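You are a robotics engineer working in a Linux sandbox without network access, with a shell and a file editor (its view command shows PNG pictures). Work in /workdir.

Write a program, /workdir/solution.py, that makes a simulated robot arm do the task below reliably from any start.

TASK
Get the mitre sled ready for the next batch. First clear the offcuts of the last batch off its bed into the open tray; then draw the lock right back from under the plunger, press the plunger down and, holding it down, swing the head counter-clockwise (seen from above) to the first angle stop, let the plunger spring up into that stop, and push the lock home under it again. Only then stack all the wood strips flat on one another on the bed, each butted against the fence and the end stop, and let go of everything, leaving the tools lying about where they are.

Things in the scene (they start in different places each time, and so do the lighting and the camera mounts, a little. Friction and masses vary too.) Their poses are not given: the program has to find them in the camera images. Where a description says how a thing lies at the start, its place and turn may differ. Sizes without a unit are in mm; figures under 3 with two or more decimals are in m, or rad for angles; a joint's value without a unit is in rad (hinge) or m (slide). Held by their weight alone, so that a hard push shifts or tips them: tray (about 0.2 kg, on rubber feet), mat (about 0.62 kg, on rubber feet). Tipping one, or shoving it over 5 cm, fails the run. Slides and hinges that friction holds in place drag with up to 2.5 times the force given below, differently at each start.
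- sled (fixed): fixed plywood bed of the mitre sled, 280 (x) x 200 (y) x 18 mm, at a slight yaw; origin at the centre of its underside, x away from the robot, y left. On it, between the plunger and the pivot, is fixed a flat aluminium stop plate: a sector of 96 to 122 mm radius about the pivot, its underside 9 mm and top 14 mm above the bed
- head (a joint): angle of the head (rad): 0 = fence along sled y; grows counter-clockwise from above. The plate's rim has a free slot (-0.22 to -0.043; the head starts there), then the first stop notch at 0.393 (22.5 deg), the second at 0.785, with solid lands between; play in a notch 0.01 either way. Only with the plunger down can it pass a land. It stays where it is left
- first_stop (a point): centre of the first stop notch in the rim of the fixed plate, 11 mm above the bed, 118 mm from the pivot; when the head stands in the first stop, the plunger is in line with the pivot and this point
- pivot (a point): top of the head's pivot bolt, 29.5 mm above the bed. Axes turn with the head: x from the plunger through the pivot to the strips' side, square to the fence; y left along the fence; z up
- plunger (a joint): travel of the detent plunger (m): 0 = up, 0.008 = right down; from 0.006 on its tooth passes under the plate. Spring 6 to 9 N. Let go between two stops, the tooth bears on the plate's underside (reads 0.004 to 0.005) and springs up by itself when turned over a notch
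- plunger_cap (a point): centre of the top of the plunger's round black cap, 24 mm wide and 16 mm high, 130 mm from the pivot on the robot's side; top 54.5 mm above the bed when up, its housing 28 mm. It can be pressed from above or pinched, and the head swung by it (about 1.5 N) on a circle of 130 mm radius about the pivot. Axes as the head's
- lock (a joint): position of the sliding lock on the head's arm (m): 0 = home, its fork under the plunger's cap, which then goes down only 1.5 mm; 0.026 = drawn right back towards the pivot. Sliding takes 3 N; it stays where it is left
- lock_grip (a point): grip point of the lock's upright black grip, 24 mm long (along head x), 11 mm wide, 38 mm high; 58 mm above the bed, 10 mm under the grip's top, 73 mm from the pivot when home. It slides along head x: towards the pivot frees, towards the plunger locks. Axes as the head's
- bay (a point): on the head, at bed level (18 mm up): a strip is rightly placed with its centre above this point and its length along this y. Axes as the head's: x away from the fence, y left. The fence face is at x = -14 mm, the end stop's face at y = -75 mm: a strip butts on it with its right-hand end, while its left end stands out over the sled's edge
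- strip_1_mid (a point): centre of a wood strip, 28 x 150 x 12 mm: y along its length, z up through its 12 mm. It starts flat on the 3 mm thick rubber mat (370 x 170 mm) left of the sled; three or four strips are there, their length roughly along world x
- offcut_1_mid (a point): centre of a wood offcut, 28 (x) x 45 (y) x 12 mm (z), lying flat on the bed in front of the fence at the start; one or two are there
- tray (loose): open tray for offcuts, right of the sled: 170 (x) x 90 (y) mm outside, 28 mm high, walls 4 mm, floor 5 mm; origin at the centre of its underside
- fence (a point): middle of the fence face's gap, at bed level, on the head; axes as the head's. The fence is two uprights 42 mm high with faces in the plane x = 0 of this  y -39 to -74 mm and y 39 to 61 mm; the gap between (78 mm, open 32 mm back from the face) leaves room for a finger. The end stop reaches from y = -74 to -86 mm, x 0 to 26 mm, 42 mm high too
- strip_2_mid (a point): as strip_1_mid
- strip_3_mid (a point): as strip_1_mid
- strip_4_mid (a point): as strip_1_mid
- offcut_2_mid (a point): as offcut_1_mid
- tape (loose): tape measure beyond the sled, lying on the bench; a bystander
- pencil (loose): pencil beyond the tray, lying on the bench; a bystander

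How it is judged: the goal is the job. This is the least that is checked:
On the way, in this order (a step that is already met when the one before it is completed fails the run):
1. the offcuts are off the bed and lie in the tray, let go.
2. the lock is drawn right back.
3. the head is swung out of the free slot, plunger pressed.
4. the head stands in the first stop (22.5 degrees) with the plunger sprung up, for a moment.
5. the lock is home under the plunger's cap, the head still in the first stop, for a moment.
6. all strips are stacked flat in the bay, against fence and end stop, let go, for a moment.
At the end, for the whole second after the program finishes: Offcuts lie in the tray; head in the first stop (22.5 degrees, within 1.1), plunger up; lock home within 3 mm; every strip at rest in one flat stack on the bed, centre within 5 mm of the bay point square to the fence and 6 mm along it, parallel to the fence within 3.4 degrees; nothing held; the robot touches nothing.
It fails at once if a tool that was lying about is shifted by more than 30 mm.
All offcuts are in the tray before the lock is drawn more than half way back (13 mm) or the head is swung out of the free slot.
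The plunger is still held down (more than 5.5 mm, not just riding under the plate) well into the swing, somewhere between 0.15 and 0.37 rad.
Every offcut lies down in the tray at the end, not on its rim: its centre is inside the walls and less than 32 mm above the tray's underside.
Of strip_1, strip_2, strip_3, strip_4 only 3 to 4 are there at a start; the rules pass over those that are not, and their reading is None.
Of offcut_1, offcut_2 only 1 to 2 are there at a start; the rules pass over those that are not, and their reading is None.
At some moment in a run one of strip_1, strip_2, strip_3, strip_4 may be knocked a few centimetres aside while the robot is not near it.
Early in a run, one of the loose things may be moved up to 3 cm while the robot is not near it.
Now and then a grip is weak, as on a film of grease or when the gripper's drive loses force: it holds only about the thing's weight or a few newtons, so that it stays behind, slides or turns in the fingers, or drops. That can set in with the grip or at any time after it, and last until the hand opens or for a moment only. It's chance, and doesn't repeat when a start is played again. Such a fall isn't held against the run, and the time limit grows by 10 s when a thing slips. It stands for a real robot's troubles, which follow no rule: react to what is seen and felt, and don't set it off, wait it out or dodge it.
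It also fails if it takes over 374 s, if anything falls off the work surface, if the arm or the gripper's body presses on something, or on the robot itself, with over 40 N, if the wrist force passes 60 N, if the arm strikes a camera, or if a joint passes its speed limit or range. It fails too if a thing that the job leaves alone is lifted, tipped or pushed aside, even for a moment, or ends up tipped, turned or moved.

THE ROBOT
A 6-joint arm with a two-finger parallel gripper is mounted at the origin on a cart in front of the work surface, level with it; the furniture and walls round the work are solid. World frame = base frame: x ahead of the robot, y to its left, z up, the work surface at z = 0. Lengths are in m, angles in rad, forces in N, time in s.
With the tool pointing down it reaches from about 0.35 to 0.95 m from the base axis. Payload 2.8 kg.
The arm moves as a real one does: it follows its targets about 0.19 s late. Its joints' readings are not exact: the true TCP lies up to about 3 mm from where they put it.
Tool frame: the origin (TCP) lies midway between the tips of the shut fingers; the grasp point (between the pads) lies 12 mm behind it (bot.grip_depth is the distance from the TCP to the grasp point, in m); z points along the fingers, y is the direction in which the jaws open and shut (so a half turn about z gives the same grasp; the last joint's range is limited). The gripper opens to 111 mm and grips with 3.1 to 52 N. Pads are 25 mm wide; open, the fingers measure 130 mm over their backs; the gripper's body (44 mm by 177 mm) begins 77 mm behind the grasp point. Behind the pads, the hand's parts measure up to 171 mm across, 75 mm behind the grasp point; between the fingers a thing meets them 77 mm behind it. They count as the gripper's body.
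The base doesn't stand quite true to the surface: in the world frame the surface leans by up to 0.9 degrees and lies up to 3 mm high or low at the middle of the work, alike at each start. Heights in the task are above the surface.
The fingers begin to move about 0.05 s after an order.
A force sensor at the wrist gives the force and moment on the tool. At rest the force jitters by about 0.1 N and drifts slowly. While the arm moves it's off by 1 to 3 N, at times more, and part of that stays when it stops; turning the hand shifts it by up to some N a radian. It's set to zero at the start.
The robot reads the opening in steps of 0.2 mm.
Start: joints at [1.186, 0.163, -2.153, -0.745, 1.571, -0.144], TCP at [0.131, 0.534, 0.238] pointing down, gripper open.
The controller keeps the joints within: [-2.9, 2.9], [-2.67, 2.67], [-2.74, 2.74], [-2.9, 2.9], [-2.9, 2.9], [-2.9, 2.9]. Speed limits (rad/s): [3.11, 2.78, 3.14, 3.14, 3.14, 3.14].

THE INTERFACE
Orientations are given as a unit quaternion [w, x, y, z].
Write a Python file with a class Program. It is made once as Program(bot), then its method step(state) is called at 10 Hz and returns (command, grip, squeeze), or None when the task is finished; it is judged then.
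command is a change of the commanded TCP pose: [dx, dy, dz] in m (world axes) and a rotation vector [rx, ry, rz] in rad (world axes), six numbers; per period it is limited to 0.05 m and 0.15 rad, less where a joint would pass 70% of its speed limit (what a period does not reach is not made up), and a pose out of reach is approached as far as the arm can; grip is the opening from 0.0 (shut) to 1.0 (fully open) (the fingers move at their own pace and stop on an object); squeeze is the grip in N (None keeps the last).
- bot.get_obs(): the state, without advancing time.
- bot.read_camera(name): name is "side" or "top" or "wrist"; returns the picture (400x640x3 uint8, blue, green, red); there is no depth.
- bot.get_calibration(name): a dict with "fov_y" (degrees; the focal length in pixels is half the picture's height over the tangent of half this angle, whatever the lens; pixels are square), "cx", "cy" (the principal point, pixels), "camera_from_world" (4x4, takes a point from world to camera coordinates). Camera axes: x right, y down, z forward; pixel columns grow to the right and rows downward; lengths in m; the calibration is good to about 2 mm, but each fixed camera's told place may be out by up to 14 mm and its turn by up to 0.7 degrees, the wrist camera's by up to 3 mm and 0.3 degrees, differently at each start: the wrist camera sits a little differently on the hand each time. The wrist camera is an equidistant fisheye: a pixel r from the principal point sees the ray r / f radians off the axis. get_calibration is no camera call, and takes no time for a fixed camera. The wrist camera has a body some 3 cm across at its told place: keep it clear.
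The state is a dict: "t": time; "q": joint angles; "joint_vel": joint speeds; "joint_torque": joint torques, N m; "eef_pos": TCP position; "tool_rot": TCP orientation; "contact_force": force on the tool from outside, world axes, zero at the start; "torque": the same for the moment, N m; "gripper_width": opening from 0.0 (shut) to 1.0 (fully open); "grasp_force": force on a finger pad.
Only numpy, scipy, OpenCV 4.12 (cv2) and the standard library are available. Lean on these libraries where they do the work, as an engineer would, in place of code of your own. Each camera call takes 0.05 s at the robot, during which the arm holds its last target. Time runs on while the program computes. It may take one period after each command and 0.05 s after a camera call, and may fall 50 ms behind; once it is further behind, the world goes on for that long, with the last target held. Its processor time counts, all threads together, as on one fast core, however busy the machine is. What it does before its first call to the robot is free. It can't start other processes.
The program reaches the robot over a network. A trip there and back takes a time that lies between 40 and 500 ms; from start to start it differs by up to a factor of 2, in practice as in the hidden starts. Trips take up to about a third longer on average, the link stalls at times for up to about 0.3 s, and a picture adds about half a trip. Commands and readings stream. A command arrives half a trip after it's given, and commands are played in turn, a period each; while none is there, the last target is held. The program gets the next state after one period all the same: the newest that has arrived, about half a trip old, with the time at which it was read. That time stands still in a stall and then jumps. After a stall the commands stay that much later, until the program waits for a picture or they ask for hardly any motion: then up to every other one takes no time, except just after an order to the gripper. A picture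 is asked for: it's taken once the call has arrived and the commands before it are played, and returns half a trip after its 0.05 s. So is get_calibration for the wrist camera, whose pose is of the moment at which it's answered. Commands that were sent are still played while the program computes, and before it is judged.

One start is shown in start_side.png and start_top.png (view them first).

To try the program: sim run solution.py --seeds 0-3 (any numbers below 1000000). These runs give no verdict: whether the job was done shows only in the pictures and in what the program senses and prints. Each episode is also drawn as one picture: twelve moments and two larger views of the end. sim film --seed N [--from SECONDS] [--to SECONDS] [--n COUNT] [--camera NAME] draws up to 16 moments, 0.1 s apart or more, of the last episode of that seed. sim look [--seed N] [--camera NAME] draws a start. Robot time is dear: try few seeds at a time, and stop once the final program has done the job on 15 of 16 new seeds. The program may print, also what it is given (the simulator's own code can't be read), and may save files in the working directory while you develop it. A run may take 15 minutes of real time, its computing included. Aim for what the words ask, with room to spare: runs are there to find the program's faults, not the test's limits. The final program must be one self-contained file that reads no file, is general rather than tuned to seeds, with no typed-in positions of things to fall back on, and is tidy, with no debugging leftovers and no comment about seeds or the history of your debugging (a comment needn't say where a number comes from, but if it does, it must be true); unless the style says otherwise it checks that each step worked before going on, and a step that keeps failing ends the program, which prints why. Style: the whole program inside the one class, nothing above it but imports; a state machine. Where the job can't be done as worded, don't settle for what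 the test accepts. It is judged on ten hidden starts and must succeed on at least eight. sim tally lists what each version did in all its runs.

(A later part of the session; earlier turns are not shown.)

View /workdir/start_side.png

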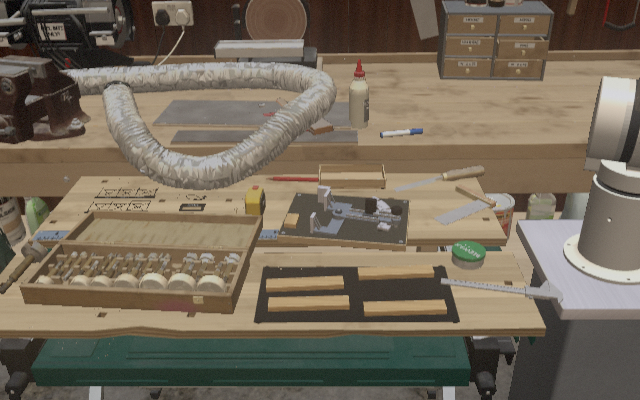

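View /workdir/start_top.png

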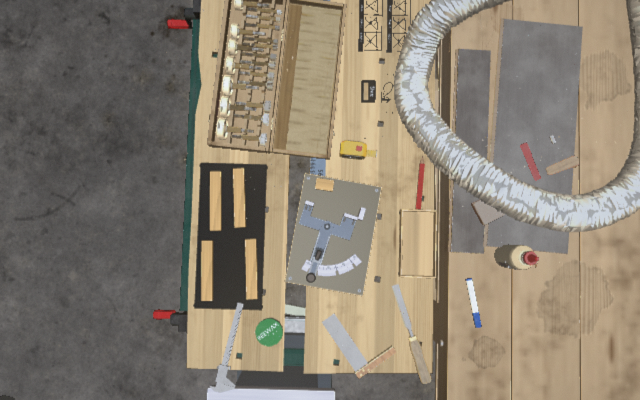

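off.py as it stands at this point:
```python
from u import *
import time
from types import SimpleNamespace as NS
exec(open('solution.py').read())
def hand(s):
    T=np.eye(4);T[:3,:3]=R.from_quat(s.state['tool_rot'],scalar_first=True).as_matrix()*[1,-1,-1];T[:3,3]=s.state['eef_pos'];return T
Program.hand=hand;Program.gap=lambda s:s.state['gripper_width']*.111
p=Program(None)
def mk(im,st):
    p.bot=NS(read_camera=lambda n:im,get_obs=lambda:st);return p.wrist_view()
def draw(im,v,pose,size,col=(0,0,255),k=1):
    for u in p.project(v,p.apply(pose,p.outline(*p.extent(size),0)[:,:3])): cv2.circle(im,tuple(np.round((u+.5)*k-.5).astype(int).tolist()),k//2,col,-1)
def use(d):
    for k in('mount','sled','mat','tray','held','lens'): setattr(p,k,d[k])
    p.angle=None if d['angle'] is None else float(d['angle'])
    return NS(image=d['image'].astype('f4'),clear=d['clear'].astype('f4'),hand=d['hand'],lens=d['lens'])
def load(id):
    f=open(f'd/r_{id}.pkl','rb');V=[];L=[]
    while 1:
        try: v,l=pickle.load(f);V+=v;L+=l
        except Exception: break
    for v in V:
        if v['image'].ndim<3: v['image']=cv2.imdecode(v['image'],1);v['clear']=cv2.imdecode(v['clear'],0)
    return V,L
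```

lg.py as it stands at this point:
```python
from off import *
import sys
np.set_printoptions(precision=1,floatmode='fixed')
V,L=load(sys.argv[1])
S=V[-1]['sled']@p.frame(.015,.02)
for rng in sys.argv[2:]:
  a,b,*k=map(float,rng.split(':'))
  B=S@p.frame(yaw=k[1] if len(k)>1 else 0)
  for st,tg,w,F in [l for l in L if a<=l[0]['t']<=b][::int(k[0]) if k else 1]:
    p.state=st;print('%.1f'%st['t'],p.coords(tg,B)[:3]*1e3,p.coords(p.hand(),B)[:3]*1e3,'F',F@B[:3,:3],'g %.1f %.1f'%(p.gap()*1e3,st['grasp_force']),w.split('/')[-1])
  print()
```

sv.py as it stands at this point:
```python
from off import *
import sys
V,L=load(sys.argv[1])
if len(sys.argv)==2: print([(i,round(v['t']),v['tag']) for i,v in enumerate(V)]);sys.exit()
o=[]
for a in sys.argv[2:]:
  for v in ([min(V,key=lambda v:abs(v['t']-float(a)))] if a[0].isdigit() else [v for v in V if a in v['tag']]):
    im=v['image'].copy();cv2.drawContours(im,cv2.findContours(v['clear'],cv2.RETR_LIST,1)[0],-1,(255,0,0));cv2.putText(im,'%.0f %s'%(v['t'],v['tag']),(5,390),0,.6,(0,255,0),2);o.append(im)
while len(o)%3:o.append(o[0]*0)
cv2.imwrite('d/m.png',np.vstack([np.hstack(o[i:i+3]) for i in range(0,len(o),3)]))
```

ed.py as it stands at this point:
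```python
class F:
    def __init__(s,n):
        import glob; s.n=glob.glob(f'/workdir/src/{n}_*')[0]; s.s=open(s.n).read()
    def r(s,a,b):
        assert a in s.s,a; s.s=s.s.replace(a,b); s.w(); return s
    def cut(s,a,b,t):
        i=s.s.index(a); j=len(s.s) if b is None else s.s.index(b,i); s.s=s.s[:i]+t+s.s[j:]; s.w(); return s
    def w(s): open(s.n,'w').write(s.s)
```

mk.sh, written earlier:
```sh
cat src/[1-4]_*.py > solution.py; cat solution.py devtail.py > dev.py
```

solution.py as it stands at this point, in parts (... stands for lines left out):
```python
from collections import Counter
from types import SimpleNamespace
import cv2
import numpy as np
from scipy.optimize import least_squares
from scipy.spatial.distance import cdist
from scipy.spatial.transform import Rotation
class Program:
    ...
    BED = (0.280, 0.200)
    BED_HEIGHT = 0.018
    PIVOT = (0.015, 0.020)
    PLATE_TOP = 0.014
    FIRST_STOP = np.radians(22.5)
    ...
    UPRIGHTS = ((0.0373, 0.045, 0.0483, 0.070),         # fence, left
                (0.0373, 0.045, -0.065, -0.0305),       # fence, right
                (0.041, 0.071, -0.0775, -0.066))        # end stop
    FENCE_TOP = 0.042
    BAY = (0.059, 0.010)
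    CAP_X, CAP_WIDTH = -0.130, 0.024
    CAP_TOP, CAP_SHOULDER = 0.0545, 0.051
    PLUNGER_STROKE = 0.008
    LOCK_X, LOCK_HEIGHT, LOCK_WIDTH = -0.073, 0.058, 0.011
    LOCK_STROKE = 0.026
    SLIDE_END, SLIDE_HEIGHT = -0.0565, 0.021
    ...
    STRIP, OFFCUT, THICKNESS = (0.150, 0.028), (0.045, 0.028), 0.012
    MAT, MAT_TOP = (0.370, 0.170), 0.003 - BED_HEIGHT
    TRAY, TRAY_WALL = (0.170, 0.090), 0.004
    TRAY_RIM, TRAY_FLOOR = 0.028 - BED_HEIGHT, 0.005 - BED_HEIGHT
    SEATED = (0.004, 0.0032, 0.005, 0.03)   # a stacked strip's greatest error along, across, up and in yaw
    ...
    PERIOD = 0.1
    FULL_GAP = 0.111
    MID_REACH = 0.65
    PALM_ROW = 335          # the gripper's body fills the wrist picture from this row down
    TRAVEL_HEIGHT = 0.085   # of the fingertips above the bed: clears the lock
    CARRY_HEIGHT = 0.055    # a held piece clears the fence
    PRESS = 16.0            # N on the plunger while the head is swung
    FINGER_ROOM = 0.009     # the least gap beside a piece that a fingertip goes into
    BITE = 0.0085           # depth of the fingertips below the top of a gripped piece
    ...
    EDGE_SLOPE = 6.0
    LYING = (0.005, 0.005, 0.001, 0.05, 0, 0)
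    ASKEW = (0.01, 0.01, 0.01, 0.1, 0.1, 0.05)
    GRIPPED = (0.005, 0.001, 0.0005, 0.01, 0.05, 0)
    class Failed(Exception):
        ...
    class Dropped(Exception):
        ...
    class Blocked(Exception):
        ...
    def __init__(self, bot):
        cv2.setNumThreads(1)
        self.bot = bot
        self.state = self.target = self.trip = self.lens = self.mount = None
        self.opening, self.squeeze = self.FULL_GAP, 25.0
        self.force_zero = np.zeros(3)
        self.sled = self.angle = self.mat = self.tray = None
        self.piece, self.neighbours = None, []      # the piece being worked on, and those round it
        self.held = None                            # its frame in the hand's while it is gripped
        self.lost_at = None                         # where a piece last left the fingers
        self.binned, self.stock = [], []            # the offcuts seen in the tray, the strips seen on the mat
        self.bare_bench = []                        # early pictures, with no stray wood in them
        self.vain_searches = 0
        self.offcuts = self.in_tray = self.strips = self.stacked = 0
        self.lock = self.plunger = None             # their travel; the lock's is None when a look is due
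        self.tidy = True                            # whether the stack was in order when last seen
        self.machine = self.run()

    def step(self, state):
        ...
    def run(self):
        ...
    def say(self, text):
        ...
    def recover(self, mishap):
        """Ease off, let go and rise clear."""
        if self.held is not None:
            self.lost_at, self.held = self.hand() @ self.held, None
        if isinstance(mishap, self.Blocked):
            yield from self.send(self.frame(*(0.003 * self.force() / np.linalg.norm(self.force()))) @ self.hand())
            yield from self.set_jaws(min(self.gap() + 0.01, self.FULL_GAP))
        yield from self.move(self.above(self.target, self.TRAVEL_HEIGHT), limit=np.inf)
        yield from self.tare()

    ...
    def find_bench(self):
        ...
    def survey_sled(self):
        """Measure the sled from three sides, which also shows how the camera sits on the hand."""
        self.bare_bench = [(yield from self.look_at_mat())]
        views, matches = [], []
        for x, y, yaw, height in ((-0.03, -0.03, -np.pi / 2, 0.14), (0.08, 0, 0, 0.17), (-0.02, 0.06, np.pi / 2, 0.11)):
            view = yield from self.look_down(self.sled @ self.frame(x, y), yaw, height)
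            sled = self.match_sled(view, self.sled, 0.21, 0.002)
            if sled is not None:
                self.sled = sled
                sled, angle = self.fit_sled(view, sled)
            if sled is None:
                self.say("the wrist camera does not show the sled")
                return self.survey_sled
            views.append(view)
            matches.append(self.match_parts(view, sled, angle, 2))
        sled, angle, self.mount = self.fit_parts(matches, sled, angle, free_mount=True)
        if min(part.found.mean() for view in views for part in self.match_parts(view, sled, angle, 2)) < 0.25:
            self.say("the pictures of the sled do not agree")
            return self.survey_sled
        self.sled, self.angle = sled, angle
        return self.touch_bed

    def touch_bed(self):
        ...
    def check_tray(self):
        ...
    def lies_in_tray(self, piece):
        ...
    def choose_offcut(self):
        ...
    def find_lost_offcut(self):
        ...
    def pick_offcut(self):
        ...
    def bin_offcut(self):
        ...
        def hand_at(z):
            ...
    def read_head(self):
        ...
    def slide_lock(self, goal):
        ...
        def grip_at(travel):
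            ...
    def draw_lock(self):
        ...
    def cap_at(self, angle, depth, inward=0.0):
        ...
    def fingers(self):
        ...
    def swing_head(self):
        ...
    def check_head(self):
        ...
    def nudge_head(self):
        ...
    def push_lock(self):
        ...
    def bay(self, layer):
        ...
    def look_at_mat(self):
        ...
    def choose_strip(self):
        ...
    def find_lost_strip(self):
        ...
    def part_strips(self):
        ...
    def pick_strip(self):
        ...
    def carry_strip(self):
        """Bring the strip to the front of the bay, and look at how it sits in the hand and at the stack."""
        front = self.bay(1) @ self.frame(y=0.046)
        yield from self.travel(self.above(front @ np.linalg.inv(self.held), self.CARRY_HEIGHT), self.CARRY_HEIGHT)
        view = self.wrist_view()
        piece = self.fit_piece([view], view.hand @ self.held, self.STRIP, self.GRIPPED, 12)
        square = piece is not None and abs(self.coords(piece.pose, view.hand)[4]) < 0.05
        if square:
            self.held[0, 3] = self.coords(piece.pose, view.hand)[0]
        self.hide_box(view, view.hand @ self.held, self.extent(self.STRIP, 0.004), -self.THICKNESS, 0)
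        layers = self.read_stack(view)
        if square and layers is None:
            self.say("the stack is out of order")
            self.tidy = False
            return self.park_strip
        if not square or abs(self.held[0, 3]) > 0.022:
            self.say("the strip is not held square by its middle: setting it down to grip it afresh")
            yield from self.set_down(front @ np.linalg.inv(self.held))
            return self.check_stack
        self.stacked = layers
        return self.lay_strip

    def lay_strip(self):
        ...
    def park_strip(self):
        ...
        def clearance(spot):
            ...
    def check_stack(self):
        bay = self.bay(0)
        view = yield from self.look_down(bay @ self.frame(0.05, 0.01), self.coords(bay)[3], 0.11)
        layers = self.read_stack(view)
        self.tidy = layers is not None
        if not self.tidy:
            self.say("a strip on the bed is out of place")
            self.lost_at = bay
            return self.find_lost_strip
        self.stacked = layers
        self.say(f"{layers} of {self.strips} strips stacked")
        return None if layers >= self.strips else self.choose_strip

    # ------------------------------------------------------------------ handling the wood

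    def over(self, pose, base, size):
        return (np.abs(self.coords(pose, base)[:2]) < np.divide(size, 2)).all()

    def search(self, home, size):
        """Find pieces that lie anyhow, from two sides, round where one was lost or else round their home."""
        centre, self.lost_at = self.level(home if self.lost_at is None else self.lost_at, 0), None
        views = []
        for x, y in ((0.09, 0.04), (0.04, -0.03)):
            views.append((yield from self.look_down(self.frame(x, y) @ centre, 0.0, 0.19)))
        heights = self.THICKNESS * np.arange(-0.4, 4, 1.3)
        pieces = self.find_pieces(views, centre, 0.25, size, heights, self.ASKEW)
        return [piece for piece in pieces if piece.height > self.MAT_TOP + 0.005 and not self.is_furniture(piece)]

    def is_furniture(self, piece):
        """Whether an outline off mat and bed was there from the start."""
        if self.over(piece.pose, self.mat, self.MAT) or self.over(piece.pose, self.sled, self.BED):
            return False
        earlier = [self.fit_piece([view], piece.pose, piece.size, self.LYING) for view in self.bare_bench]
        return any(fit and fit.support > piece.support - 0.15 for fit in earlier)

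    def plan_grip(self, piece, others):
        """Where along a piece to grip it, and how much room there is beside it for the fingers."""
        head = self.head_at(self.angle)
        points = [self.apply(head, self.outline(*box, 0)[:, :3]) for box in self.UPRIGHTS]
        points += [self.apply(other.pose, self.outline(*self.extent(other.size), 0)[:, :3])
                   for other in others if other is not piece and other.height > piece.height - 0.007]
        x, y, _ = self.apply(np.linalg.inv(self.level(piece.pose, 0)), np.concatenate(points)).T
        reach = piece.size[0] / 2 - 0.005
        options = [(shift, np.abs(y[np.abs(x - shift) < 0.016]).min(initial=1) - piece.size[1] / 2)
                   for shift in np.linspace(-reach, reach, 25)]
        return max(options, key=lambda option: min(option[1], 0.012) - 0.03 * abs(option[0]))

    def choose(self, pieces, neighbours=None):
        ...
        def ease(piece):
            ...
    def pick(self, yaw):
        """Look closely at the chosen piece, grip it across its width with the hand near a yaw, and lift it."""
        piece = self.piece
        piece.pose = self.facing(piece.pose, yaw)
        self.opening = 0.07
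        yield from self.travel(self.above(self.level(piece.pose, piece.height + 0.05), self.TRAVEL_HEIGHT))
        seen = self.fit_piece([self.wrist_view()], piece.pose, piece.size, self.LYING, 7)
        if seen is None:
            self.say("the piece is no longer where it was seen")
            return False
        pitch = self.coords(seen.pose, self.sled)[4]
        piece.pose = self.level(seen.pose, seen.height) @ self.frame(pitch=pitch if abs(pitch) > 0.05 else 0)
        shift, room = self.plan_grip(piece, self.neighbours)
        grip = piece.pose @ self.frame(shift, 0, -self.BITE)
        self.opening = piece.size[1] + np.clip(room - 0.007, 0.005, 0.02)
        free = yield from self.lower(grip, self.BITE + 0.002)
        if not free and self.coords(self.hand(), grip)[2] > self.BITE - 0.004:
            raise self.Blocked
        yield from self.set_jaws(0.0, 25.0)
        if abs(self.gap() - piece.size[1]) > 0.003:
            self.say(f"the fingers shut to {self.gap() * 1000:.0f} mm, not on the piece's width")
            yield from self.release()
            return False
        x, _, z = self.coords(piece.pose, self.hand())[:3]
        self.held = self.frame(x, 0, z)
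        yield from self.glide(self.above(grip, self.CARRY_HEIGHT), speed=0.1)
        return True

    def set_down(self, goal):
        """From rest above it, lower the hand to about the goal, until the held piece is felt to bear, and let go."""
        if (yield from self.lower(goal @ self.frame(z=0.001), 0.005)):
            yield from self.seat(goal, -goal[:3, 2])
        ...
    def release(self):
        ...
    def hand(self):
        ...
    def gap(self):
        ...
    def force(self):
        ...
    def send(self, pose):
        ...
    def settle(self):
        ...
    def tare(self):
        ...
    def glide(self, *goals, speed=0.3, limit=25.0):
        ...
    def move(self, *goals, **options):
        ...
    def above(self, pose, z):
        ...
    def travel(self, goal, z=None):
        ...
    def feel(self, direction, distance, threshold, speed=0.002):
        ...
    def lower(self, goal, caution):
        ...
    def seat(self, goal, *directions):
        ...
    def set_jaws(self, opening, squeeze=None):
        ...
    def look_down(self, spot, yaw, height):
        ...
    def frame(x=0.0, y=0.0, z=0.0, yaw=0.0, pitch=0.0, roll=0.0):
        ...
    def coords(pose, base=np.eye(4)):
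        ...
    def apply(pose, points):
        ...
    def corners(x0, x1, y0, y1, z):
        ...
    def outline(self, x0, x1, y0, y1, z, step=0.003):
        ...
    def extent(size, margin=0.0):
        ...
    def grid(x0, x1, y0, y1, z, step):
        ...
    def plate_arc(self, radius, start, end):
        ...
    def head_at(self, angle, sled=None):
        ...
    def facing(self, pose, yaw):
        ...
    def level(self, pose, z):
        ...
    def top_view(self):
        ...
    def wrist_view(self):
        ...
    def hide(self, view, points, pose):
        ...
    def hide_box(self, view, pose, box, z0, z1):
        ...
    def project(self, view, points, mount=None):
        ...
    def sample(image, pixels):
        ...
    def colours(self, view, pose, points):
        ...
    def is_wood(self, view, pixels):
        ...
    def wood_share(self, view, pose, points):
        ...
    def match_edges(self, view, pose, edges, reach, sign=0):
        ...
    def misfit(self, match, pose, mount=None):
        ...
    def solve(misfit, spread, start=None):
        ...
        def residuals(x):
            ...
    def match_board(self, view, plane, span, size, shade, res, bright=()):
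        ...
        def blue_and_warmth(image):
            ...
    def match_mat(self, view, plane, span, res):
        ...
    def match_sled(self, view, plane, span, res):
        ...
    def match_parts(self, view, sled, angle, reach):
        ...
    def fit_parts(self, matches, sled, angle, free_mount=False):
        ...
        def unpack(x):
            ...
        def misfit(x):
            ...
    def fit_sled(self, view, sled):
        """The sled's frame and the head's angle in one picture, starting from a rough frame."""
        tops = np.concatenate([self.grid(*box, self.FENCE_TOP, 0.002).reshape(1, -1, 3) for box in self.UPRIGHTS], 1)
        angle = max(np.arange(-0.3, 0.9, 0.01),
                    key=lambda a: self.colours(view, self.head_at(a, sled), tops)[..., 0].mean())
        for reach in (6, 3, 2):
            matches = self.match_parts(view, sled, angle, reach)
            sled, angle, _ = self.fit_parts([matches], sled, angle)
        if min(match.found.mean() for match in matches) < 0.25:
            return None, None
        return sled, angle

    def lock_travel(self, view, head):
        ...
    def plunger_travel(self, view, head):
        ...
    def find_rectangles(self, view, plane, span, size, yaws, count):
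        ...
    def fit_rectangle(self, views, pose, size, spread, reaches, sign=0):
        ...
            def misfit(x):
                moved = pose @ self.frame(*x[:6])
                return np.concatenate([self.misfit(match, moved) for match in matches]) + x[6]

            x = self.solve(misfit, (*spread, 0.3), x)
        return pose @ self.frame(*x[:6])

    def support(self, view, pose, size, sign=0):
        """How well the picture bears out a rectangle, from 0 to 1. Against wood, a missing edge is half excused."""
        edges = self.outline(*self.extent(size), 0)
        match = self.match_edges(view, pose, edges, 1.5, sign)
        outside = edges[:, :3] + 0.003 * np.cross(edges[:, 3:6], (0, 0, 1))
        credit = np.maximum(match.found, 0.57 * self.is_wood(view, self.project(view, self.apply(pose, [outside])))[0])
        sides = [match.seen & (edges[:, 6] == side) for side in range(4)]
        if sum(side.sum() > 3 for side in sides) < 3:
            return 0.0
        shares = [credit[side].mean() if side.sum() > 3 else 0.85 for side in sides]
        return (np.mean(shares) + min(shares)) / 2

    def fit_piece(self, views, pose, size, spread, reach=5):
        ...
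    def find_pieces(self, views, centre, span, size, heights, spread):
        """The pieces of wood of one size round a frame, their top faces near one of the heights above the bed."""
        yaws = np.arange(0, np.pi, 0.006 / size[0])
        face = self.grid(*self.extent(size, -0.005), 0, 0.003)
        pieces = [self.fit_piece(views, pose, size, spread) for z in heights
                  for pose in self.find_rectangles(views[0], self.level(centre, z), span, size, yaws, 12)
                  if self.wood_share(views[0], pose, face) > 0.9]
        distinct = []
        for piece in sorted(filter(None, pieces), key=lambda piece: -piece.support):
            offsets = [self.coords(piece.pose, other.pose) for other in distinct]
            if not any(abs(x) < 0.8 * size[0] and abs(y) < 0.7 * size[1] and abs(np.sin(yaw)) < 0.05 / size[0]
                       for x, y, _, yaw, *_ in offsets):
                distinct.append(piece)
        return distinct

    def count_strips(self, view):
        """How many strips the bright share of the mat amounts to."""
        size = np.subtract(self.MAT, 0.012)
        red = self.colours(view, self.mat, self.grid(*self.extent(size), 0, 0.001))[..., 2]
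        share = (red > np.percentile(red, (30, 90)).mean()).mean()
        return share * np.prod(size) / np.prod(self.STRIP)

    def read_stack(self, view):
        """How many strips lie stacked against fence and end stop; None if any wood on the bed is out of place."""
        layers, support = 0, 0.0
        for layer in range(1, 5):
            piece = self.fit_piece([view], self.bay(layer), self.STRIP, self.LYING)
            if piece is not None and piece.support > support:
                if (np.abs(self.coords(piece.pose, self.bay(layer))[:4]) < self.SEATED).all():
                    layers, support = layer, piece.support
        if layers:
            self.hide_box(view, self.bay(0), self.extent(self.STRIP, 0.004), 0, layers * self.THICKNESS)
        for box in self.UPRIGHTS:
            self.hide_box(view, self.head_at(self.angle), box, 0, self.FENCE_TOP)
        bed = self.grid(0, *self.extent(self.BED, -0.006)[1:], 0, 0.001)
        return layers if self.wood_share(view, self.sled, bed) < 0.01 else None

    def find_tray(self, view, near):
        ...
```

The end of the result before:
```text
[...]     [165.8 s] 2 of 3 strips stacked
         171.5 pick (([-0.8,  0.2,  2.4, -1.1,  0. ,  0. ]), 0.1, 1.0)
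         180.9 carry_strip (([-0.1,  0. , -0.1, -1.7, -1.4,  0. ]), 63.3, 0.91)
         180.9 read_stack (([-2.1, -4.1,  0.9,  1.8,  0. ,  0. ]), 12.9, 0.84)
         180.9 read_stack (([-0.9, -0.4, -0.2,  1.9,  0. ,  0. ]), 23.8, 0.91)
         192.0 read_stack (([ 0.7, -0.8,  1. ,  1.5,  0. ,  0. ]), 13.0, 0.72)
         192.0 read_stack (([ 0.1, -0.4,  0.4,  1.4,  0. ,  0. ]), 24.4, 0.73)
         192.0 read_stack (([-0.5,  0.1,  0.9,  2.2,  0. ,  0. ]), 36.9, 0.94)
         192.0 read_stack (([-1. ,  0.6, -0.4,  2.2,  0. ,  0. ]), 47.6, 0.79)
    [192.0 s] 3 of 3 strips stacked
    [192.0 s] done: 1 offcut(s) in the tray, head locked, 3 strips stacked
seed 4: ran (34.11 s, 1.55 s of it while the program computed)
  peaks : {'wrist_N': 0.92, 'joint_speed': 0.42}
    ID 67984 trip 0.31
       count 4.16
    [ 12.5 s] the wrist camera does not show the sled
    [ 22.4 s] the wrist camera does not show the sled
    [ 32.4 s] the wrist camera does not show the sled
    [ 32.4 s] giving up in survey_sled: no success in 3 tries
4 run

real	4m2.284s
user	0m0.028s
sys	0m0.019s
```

```bash
cd /workdir; cat > t6.py <<'E'
from off import *
import sys
for id in sys.argv[1:]:
  V,L=load(id)
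  for d in V[1:4]:
    v=use(d);s=p.match_sled(v,p.sled,.21,.002);print(id,round(d['t']),s is not None and p.coords(s)[:4].round(3),end=' ')
    s2,a=p.fit_sled(v,s);print(s2 is not None and (p.coords(s2).round(3),round(a,3),[round(float(m.found.mean()),2) for m in p.match_parts(v,s2,a,2)]))
E
python3 t6.py 67984 76888; python3 lg.py 66824 162:168:3 188:193:3 124:130:3:.393; python3 sv.py 67984 7 10 12.5; cp d/m.png d/m2.png;  python3 sv.py 29456 97 124 142; cp d/m.png d/m3.png; python3 sv.py 66824 135 156 158.8 171 178 181 184.4 200 273.5; python3 -c "
import cv2,numpy as np;cv2.imwrite('d/m2.png',np.vstack([cv2.imread('d/m2.png'),cv2.imread('d/m3.png')]))"; grep -A75 'ID 66824' last.log | grep '>' | tr -d '\n'
```

View /workdir/d/m2.png

View /workdir/d/m.png

```text
67984 9 [ 0.55  -0.142  0.018 -0.06 ] (array([ 0.55 , -0.143,  0.011, -0.089, -0.002, -0.007]), np.float64(-0.317), [0.37, 0.39, 0.47])
67984 12 [ 0.546 -0.138  0.018  0.   ] (array([ 0.548, -0.137,  0.019, -0.009, -0.02 ,  0.011]), np.float64(-0.324), [0.38, 0.39, 0.26])
67984 16 [ 0.549 -0.156  0.018 -0.15 ] (array([ 0.554, -0.156,  0.013, -0.17 ,  0.008,  0.003]), np.float64(-0.089), [0.89, 0.91, 1.0])
76888 8 [ 0.553 -0.145  0.018  0.   ] (array([ 0.556, -0.149,  0.015,  0.008,  0.005, -0.   ]), np.float64(-0.19), [0.94, 1.0, 1.0])
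76888 12 [ 0.543 -0.145  0.018  0.03 ] (array([ 0.551, -0.149,  0.015,  0.008,  0.002, -0.011]), np.float64(-0.194), [0.87, 1.0, 1.0])
76888 15 [ 0.549 -0.151  0.018  0.06 ] (array([ 0.554, -0.153,  0.016,  0.008,  0.009, -0.001]), np.float64(-0.191), [0.76, 0.91, 0.95])
162.1 [-73.1 272.1   1.8] [-73.2 271.8  16.7] F [ 0.5  0.4 -0.3] g 48.0 0.0 feel
162.3 [-73.1 272.1   0.6] [-73.3 271.8   4.9] F [-0.1 -0.5 -0.1] g 48.0 0.0 feel
162.7 [-73.1 272.1  -0.6] [-72.8 271.9   2.7] F [ 0.0 -0.0 -0.1] g 48.0 0.0 feel
163.0 [-73.1 272.1  -1.8] [-73.0 271.9   1.1] F [-0.1  0.0 -0.0] g 48.0 0.0 feel
163.2 [-73.1 272.1  -3.0] [-73.0 271.9  -0.1] F [-0.0 -0.1  0.3] g 48.0 0.0 feel
163.6 [-73.1 272.1  -4.2] [-73.0 271.9  -1.4] F [-0.4  0.1  0.3] g 48.0 0.0 feel
163.9 [-73.1 272.1  -5.4] [-73.0 271.9  -2.6] F [-0.3  0.2  0.1] g 48.0 0.0 feel
164.2 [-73.1 272.1  -6.6] [-73.1 272.1  -3.8] F [ 0.3 -0.3  0.5] g 48.0 0.0 feel
164.4 [-73.1 272.1  -7.4] [-73.1 272.1  -4.9] F [-0.0 -0.0  0.1] g 48.0 0.0 settle
164.8 [-73.1 272.1  -7.4] [-73.1 272.1  -6.1] F [0.0 0.0 0.4] g 48.0 0.0 settle
165.1 [-73.1 272.1  -7.4] [-73.1 272.1  -7.3] F [-0.2  0.2 -0.0] g 48.0 0.0 settle
165.3 [-73.1 272.1  -7.4] [-73.1 272.1  -7.5] F [0.1 0.3 0.2] g 48.0 0.0 set_jaws
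165.6 [-73.1 272.1  -7.4] [-73.1 272.1  -7.4] F [0.3 0.0 0.1] g 48.0 0.0 set_jaws
166.0 [-73.1 272.1  -7.4] [-73.1 272.1  -7.5] F [0.2 0.1 0.4] g 27.9 25.0 set_jaws
166.2 [-73.1 272.1   6.0] [-73.1 272.1  -7.4] F [ 0.3 -0.0  0.4] g 27.6 25.0 glide
166.5 [-73.1 272.1  33.0] [-73.1 272.1  -7.5] F [0.0 0.0 0.3] g 27.6 25.0 glide
166.9 [-73.1 272.1  53.3] [-72.7 272.2  -3.5] F [-0.9  0.6 -1.4] g 27.6 25.0 glide
167.2 [-53.3 266.0  55.0] [-70.5 272.7  22.5] F [ 0.2 -1.5  0.7] g 27.6 25.0 glide
167.4 [ 18.3 244.0  55.0] [-72.0 272.1  46.6] F [0.5 0.1 0.2] g 27.6 25.0 glide
167.8 [ 78.3 225.6  55.0] [-68.7 268.7  53.8] F [-1.4  0.4 -1.6] g 27.9 4.5 glide
168.0 [ 78.3 225.6  80.3] [-27.4 258.3  58.2] F [-0.3  1.4 -0.3] g 0.7 0.0 glide

188.1 [-71.5 266.0  -1.3] [-71.7 265.8   1.6] F [-0.1  0.4 -0.3] g 48.0 0.0 feel
188.3 [-71.5 266.0  -2.5] [-71.4 265.8   0.4] F [-0.3  0.5  0.1] g 48.0 0.0 feel
188.7 [-71.5 266.0  -3.7] [-71.5 265.8  -1.5] F [-0.4 -0.3  0.0] g 48.0 0.0 feel
189.0 [-71.5 266.0  -4.9] [-71.6 265.8  -2.6] F [-0.2 -0.1  0.1] g 48.0 0.0 feel
189.2 [-71.5 266.0  -6.1] [-71.6 265.8  -3.7] F [ 0.1  0.1 -0.2] g 48.0 0.0 feel
189.6 [-71.5 266.0  -7.3] [-71.6 265.8  -5.0] F [0.1 0.1 0.2] g 48.0 0.0 feel
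189.9 [-71.5 266.0  -8.5] [-71.6 265.8  -6.1] F [0.2 0.0 0.0] g 48.0 0.0 feel
190.2 [-71.5 266.0  -9.3] [-71.6 266.0  -7.3] F [0.1 0.2 0.1] g 48.0 0.0 settle
190.4 [-71.5 266.0  -9.3] [-71.6 266.0  -8.4] F [0.1 0.2 0.1] g 48.0 0.0 settle
190.8 [-71.5 266.0  -9.3] [-71.7 266.0  -9.7] F [0.1 0.3 0.5] g 48.0 0.0 settle
191.1 [-71.5 266.0  -9.3] [-71.6 266.0  -9.9] F [0.1 0.3 0.3] g 48.0 0.0 set_jaws
191.4 [-71.5 266.0  -9.3] [-71.6 266.0  -9.9] F [0.0 0.4 0.2] g 48.0 0.0 set_jaws
191.7 [-71.5 266.0  -9.3] [-71.7 266.0  -9.9] F [0.3 0.2 0.1] g 27.9 25.0 set_jaws
192.0 [-71.5 266.0   4.6] [-71.7 266.0  -9.8] F [0.0 0.3 0.1] g 28.1 1.3 glide
192.3 [-71.5 266.0  32.3] [-71.6 266.0  -9.8] F [-0.1  0.4  0.2] g 28.1 1.2 glide
192.6 [-71.5 266.0  53.2] [-71.1 265.7  -6.2] F [ 0.4  0.4 -0.6] g 28.1 1.2 glide
192.9 [-71.5 266.0  70.0] [-69.1 266.0  23.3] F [0.6 0.1 0.4] g 0.4 0.0 glide

124.1 [58.6 12.7  7.3] [60.5 13.8  7.1] F [-0.2  0.0 -0.2] g 27.6 25.0 seat
124.4 [58.0 12.7  7.3] [59.5 14.1  6.7] F [-0.5  0.1 -0.7] g 27.6 25.0 seat
124.6 [57.6 12.5  7.1] [59.1 13.3  6.9] F [ 4.7  0.2 -1.4] g 27.6 25.0 seat
125.0 [57.6 11.9  6.5] [59.1 13.3  7.1] F [ 8.1 -0.5 -2.2] g 27.6 25.0 seat
125.2 [57.6 11.3  5.9] [59.1 13.3  7.9] F [ 9.6  0.4 -2.5] g 27.9 8.0 seat
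125.6 [57.6 10.7  5.3] [59.1 13.0  8.0] F [ 7.3  2.1 -0.3] g 27.9 8.0 seat
125.9 [57.6 10.1  4.7] [59.1 12.4  8.2] F [ 8.2  2.0 -0.6] g 27.9 8.0 seat
126.2 [57.6  9.5  4.1] [59.2 11.9  8.4] F [ 8.8  2.2 -0.7] g 27.9 8.0 seat
126.5 [57.6  8.9  3.5] [59.2 11.3  8.6] F [ 9.6  2.2 -1.0] g 27.9 8.0 seat
126.8 [57.6  8.7  2.9] [59.2 10.9  8.8] F [ 9.2  2.7 -1.0] g 27.9 8.0 seat
127.1 [57.6  8.7  2.3] [59.2 10.6  8.8] F [8.7 5.5 1.7] g 27.9 8.0 seat
127.4 [57.6  8.7  1.7] [59.2 10.6  8.1] F [10.0  5.0  3.0] g 27.9 8.0 seat
127.6 [57.6  8.7  1.1] [59.2 10.6  7.8] F [10.0  4.9  3.0] g 27.9 8.0 seat
128.0 [57.6  8.7  0.5] [59.1 10.6  6.9] F [11.3  4.2  3.7] g 27.9 8.0 seat
128.1 [57.6  8.7 -0.1] [59.2 10.7  6.7] F [11.7  3.7  3.6] g 27.9 8.0 seat
128.5 [57.6  8.7 -0.1] [59.2 10.7  6.0] F [13.0  3.4  3.9] g 27.9 8.0 set_jaws
128.8 [57.6  8.7 -0.1] [59.2 10.7  5.6] F [12.4  3.3  4.8] g 27.9 8.0 set_jaws
129.1 [57.6  8.7  4.6] [56.6  9.8  1.5] F [-1.0 -0.5  0.4] g 41.8 0.0 glide
129.4 [57.6  8.7 51.5] [58.1  8.6  1.2] F [-0.8  0.0  0.6] g 41.8 0.0 glide
129.8 [57.6  8.7 85.0] [56.2  9.7  1.2] F [-0.6 -0.0 -1.6] g 41.8 0.0 glide

      > 0.0 find_bench      > 1.7 survey_sled      > 16.2 touch_bed      > 21.4 check_tray      > 24.2 choose_offcut      > 27.1 pick_offcut      > 36.4 bin_offcut      > 47.2 check_tray      > 49.5 choose_offcut      > 52.4 draw_lock      > 65.2 swing_head      > 80.3 check_head      > 82.3 nudge_head      > 90.2 check_head      > 92.2 push_lock      > 101.6 choose_strip      > 105.0 pick_strip      > 116.1 carry_strip      > 118.6 lay_strip      > 129.1 check_stack      > 131.3 choose_strip      > 134.5 part_strips      > 149.8 choose_strip      > 155.0 pick_strip      > 167.1 park_strip      > 167.9 recover      > 169.1 find_lost_strip      > 173.4 pick_strip      > 177.4 choose_strip      > 180.6 pick_strip      > 192.8 recover      > 194.1 check_stack      > 196.5 choose_strip      > 199.8 pick_strip      > 210.7 park_strip      > 217.1 choose_strip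      > 219.9 pick_strip      > 231.0 carry_strip      > 233.6 lay_strip      > 242.4 check_stack      > 244.3 choose_strip      > 247.6 pick_strip      > 258.7 carry_strip
```

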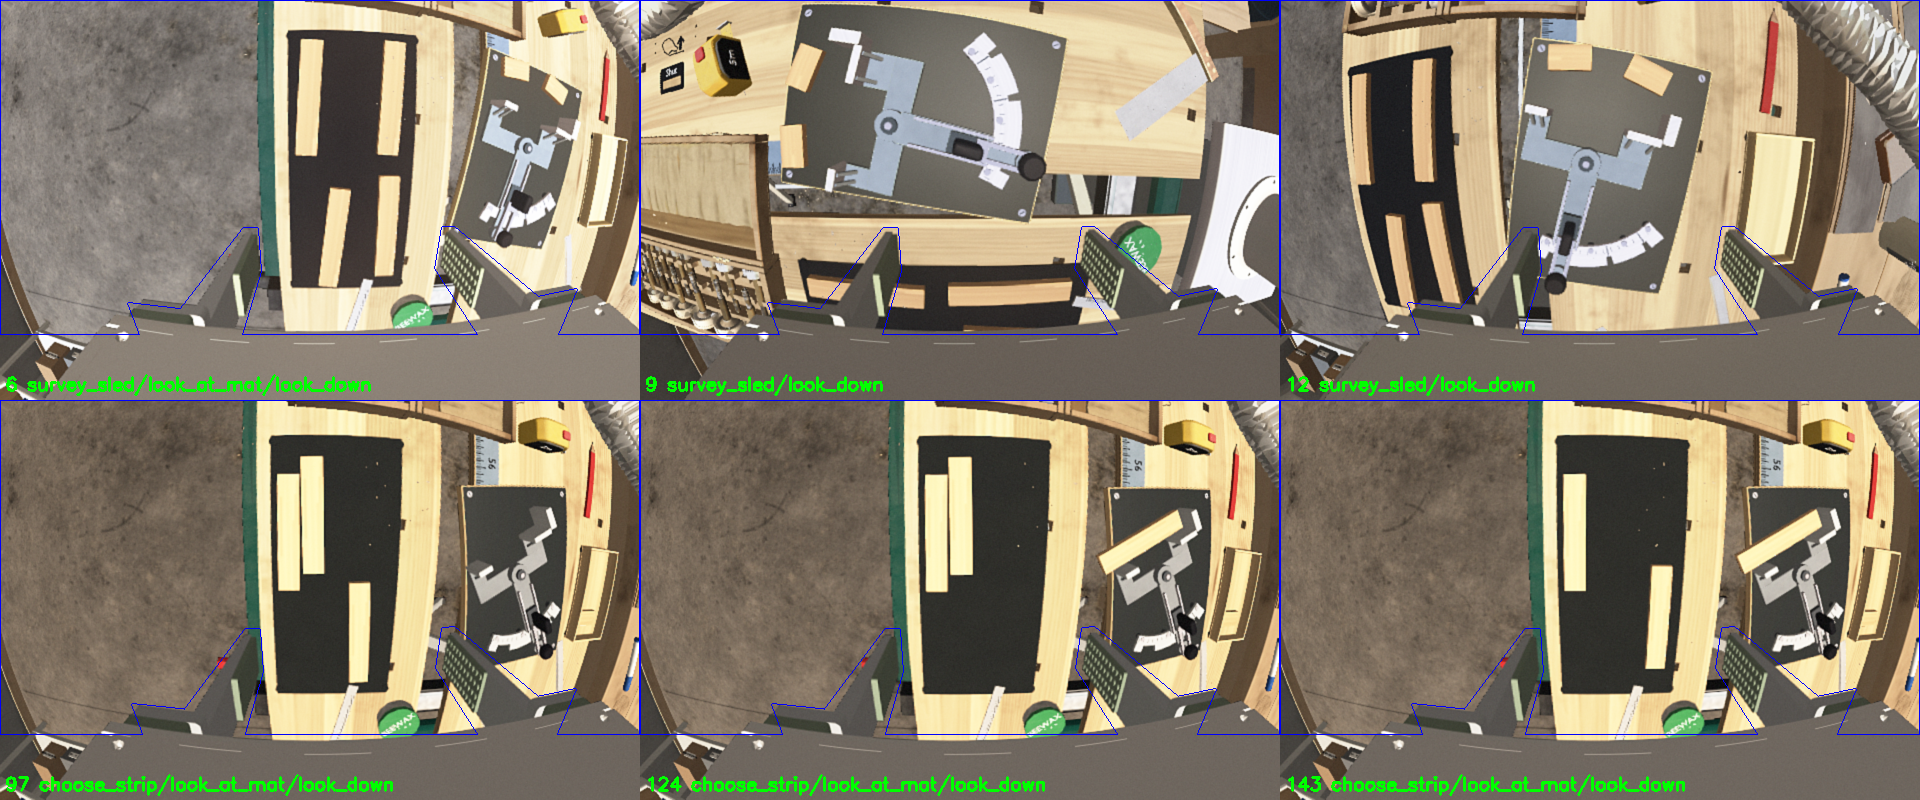

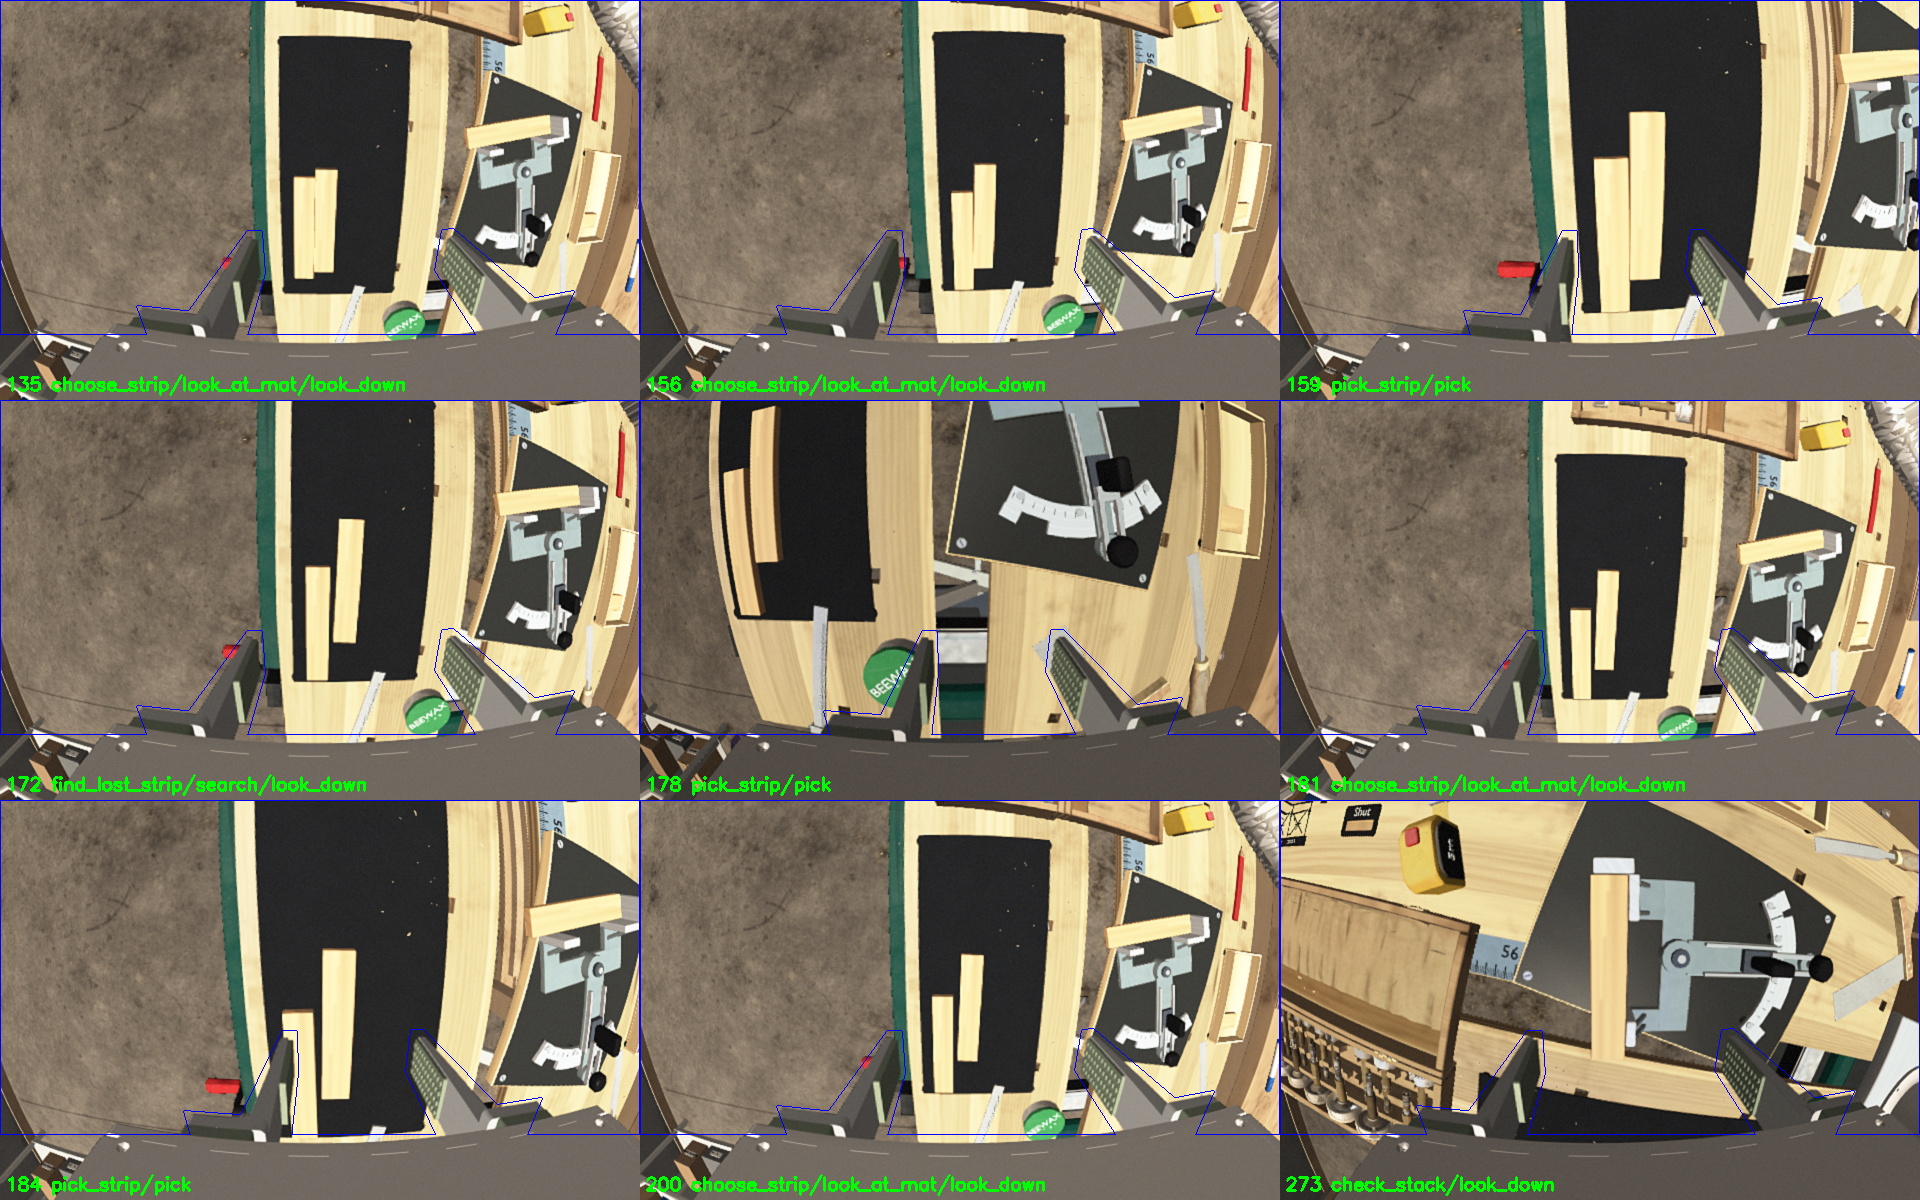

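```bash
cd /workdir; python3 - <<'E'
from ed import F
v=F(4);s=F(2)
v.r("        if min(match.found.mean() for match in matches) < 0.25:\n            return None, None\n        return sled, angle\n",'''        return (sled, angle) if self.agree(matches) else (None, None)

    @staticmethod
    def agree(matches):
        return all(match.found.sum() > max(10, 0.65 * match.seen.sum()) for match in matches)

    def find_sled(self, view):
        """The sled's frame and the head's angle in one wrist picture, from the outline of the bed."""
        for pose in self.find_rectangles(view, self.sled, 0.23, np.subtract(self.BED, 0.002),
                                         np.arange(-0.36, 0.36, 0.015), 1):
            return self.fit_sled(view, pose)
        return None, None
''')
v.r('''    def support(self, view, pose, size, sign=0):
        """How well the picture bears out a rectangle, from 0 to 1. Against wood, a missing edge is half excused."""''','''    def support(self, view, pose, size, sign=0, excuse=0.57):
        """How well the picture bears out a rectangle, from 0 to 1. Against wood, a missing edge is partly excused."""''')
v.r("        credit = np.maximum(match.found, 0.57 * self.is_wood(view, self.project(view, self.apply(pose, [outside])))[0])","        against_wood = self.is_wood(view, self.project(view, self.apply(pose, [outside])))[0]\n        credit = np.maximum(match.found, excuse * against_wood)")
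v.cut("    def read_stack","        if layers:",'''    def read_stack(self, view, counts=(1, 2, 3, 4)):
        """Which count of strips lies stacked against fence and end stop; None if wood on the bed is out of place."""
        layers, best = 0, 0.6
        for layer in counts:
            piece = self.fit_piece([view], self.bay(layer), self.STRIP, self.LYING)
            if piece is not None and (np.abs(self.coords(piece.pose, self.bay(layer))[:4]) < self.SEATED).all():
                support = self.support(view, piece.pose, self.STRIP, excuse=0)
                support -= 20 * abs(piece.height - layer * self.THICKNESS)
                if support > best:
                    layers, best = layer, support
''')
s.cut("            sled = self.match_sled(view, self.sled","            if sled is None:\n                self.say(\"the wrist","            sled, angle = self.find_sled(view)\n")
s.r("            views.append(view)\n            matches","            self.sled = self.level(sled, 0)\n            views.append(view)\n            matches")
s.r("if min(part.found.mean() for view in views for part in self.match_parts(view, sled, angle, 2)) < 0.25:","if not all(self.agree(self.match_parts(view, sled, angle, 2)) for view in views):")
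s.r("        layers = self.read_stack(view)\n        if square and layers is None:","        if square and self.read_stack(view, [self.stacked]) != self.stacked:").r("        self.stacked = layers\n        return self.lay_strip","        return self.lay_strip")
s.r('''        bay = self.bay(0)
        view = yield from self.look_down(bay @ self.frame(0.05, 0.01), self.coords(bay)[3], 0.11)''','''        """Look along the stack from beyond its free end, where its height shows best."""
        bay = self.bay(0)
        view = yield from self.look_down(bay @ self.frame(-0.11, 0.008), self.coords(bay)[3] + np.pi / 2, 0.13)''')
s.cut("    def search","    def plan_grip",'''    def search(self, home, size):
        """Find pieces that lie anyhow, from two sides, round where one was lost or else round their home."""
        lost_at, self.lost_at = self.lost_at, None
        centre = self.level(home if lost_at is None else lost_at, 0)
        views = []
        for x, y in ((0.09, 0.04), (0.04, -0.03)):
            views.append((yield from self.look_down(self.frame(x, y) @ centre, 0.0, 0.19)))
        heights = self.THICKNESS * np.arange(-0.4, 4, 1.3)
        pieces = self.find_pieces(views, centre, 0.25, size, heights, self.ASKEW)
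        return [piece for piece in pieces if piece.height > self.MAT_TOP + 0.005 and not self.is_furniture(piece)]

    def may_lie_at(self, pose):
        """Whether wood can have got to a place: near mat, bed or tray, or where some was dropped."""
        areas = [(self.mat, self.MAT), (self.sled, self.BED), (self.tray, self.TRAY)]
        areas += [(drop, (0.08, 0.08)) for drop in self.drops]
        return any(self.over(pose, base, np.add(size, (0.04, 0.12))) for base, size in areas)

    def is_furniture(self, piece):
        """Whether an outline off mat and bed was there from the start."""
        if self.over(piece.pose, self.mat, self.MAT) or self.over(piece.pose, self.sled, self.BED):
            return False
        earlier = (self.fit_piece([view], piece.pose, piece.size, self.LYING) for view in self.bare_bench)
        return any(fit and fit.support > piece.support - 0.12 for fit in earlier)

''')
v.r("if self.wood_share(views[0], pose, face) > 0.9]","if self.may_lie_at(pose) and self.wood_share(views[0], pose, face) > 0.9]")
s.r("            self.lost_at, self.held = self.hand() @ self.held, None\n","            self.lost_at, self.held = self.hand() @ self.held, None\n            self.drops.append(self.lost_at)\n")
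s.r("        self.lost_at = None                         # where a piece last left the fingers","        self.drops, self.lost_at = [], None         # where pieces left the fingers, and where to search next")
s.r("        self.sled, self.angle = sled, angle\n","        self.sled, self.angle = sled, angle\n        self.bare_bench += views\n")
s.r('''self.CARRY_HEIGHT), speed=0.1)
''','''self.CARRY_HEIGHT), speed=0.1)
        if self.state["grasp_force"] < 0.3 * self.squeeze:
            self.say("the grip feels weak: putting the piece back to grip it afresh")
            yield from self.settle()
            yield from self.set_down(grip)
            return False
''')
E
sh mk.sh; cat > t6.py <<'E'
from off import *
import sys
for id in sys.argv[1:]:
  V,L=load(id)
  for d in [d for d in V if d['tag']=='survey_sled/look_down'][:3]:
    v=use(d);t=time.process_time();s2,a=p.find_sled(v);print(id,round(time.process_time()-t,2),s2 is not None and (p.coords(s2).round(3),round(float(a),3),[round(float(m.found.sum()/m.seen.sum()),2) for m in p.match_parts(v,s2,a,2)]))
E
python3 t6.py 67984 76888 66824 29456
cat > pk.py <<'E'
from off import *
import sys
for id in sys.argv[1:]:
  V,L=load(id);pk={};zs=[];S=V[-1]['sled']@p.frame(.015,.02)
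  for st,tg,w,F in L:
    k=w.split('/')[0];pk[k]=max(pk.get(k,0),int(np.linalg.norm(F)));p.state=st
    if k=='swing_head' and F[2]>4:
        x,y,z=p.coords(p.hand(),S)[:3];a=np.arctan2(-y,-x)
        if -.03<a<.36: zs.append(z*1e3)
  print(id,{k:v for k,v in pk.items() if v>5},'swing z %.1f..%.1f'%(min(zs,default=0),max(zs,default=0)),'qmax',np.abs([l[0]['q'] for l in L]).max(0).round(2)[[2,5]])
E
python3 pk.py 76888 66824 29456;python3 lg.py 66824 85.5:90:3:.393
```

```text
67984 0.17 (array([ 0.554, -0.151,  0.012, -0.171,  0.005, -0.002]), -0.089, [0.91, 1.0, 1.0])
67984 0.16 (array([ 0.553, -0.153,  0.012, -0.17 ,  0.013, -0.007]), -0.091, [0.98, 1.0, 1.0])
67984 0.16 (array([ 0.554, -0.151,  0.013, -0.171,  0.003, -0.004]), -0.089, [0.91, 1.0, 1.0])
76888 0.16 (array([ 0.556, -0.149,  0.015,  0.008,  0.005, -0.   ]), -0.19, [0.94, 1.0, 1.0])
76888 0.16 (array([ 0.552, -0.149,  0.015,  0.006,  0.014, -0.005]), -0.192, [0.96, 1.0, 1.0])
76888 0.17 (array([ 0.554, -0.153,  0.016,  0.008,  0.009, -0.001]), -0.191, [0.9, 1.0, 1.0])
66824 0.16 (array([ 0.53 , -0.159,  0.015, -0.171,  0.008, -0.008]), -0.111, [0.97, 1.0, 1.0])
66824 0.16 (array([ 0.528, -0.164,  0.014, -0.17 ,  0.011, -0.012]), -0.112, [0.98, 1.0, 1.0])
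66824 0.16 (array([ 0.534, -0.166,  0.015, -0.171,  0.003, -0.003]), -0.111, [0.96, 1.0, 1.0])
29456 0.16 (array([ 0.53 , -0.168,  0.016,  0.131, -0.001,  0.001]), -0.098, [0.93, 1.0, 1.0])
29456 0.16 (array([ 0.53 , -0.17 ,  0.016,  0.131,  0.014, -0.005]), -0.107, [0.98, 1.0, 1.0])
29456 0.16 (array([ 0.532, -0.171,  0.017,  0.132,  0.008, -0.001]), -0.105, [0.92, 1.0, 1.0])
76888 {'check_tray': 31, 'bin_offcut': 10, 'draw_lock': 24, 'swing_head': 28, 'check_head': 10, 'nudge_head': 9, 'push_lock': 22, 'lay_strip': 15} swing z 45.5..45.9 qmax [2.6  2.36]
66824 {'check_tray': 39, 'bin_offcut': 11, 'draw_lock': 24, 'swing_head': 26, 'check_head': 11, 'nudge_head': 6, 'push_lock': 29, 'lay_strip': 17, 'park_strip': 34} swing z 45.8..46.7 qmax [2.74 2.9 ]
29456 {'check_tray': 30, 'bin_offcut': 10, 'draw_lock': 25, 'swing_head': 26, 'push_lock': 23, 'lay_strip': 15, 'park_strip': 21} swing z 45.7..47.4 qmax [2.6  2.35]
85.5 [-130.0    0.6   40.5] [-129.6    1.4   41.3] F [ 0.1 -0.1 -0.1] g 34.0 0.0 nudge_head
85.8 [-130.0    0.0   40.5] [-129.7    1.4   41.2] F [ 0.4 -0.2 -0.1] g 34.0 0.0 nudge_head
86.1 [-130.0   -0.6   40.5] [-129.8    1.3   41.2] F [ 0.2  0.0 -0.1] g 34.0 0.0 nudge_head
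86.4 [-130.0   -1.1   40.5] [-130.0    1.0   41.1] F [ 1.0 -0.3  0.2] g 34.0 0.0 nudge_head
86.7 [-130.0   -1.7   40.5] [-130.2    0.6   41.1] F [ 0.3 -0.5 -0.3] g 34.0 0.0 nudge_head
87.0 [-130.0   -2.3   40.5] [-130.5    0.2   41.2] F [ 0.2  0.2 -0.1] g 34.0 0.0 nudge_head
87.3 [-130.0   -2.9   40.5] [-129.9   -1.1   41.3] F [ 0.3 -0.1 -0.2] g 34.0 0.0 nudge_head
87.6 [-130.0   -3.5   40.5] [-129.8   -1.7   41.2] F [-0.2 -0.3 -0.3] g 34.0 0.0 nudge_head
87.9 [-129.9   -4.1   40.5] [-129.8   -2.4   41.2] F [0.2 0.0 0.2] g 34.0 0.0 nudge_head
88.2 [-129.9   -4.7   40.5] [-129.8   -2.9   41.1] F [ 0.3 -0.3 -0.1] g 34.0 0.0 nudge_head
88.5 [-129.9   -5.2   40.5] [-129.8   -3.5   41.1] F [ 0.6 -0.2  0.1] g 34.0 0.0 nudge_head
88.8 [-129.9   -5.8   40.5] [-129.7   -4.1   41.1] F [0.6 0.4 0.2] g 34.0 0.3 nudge_head
89.1 [-129.8   -6.4   40.5] [-129.7   -4.4   41.1] F [0.4 2.9 2.2] g 34.0 1.2 nudge_head
89.4 [-129.8   -6.6   40.5] [-129.7   -5.2   41.1] F [0.7 1.9 0.9] g 34.0 0.9 set_jaws
89.7 [-129.8   -6.6   40.5] [-129.6   -5.6   41.1] F [0.5 4.9 3.0] g 34.0 2.5 set_jaws
90.0 [-129.8   -6.6   40.5] [-129.5   -6.5   41.3] F [ 0.1 -0.5  0.1] g 47.3 0.0 set_jaws
```

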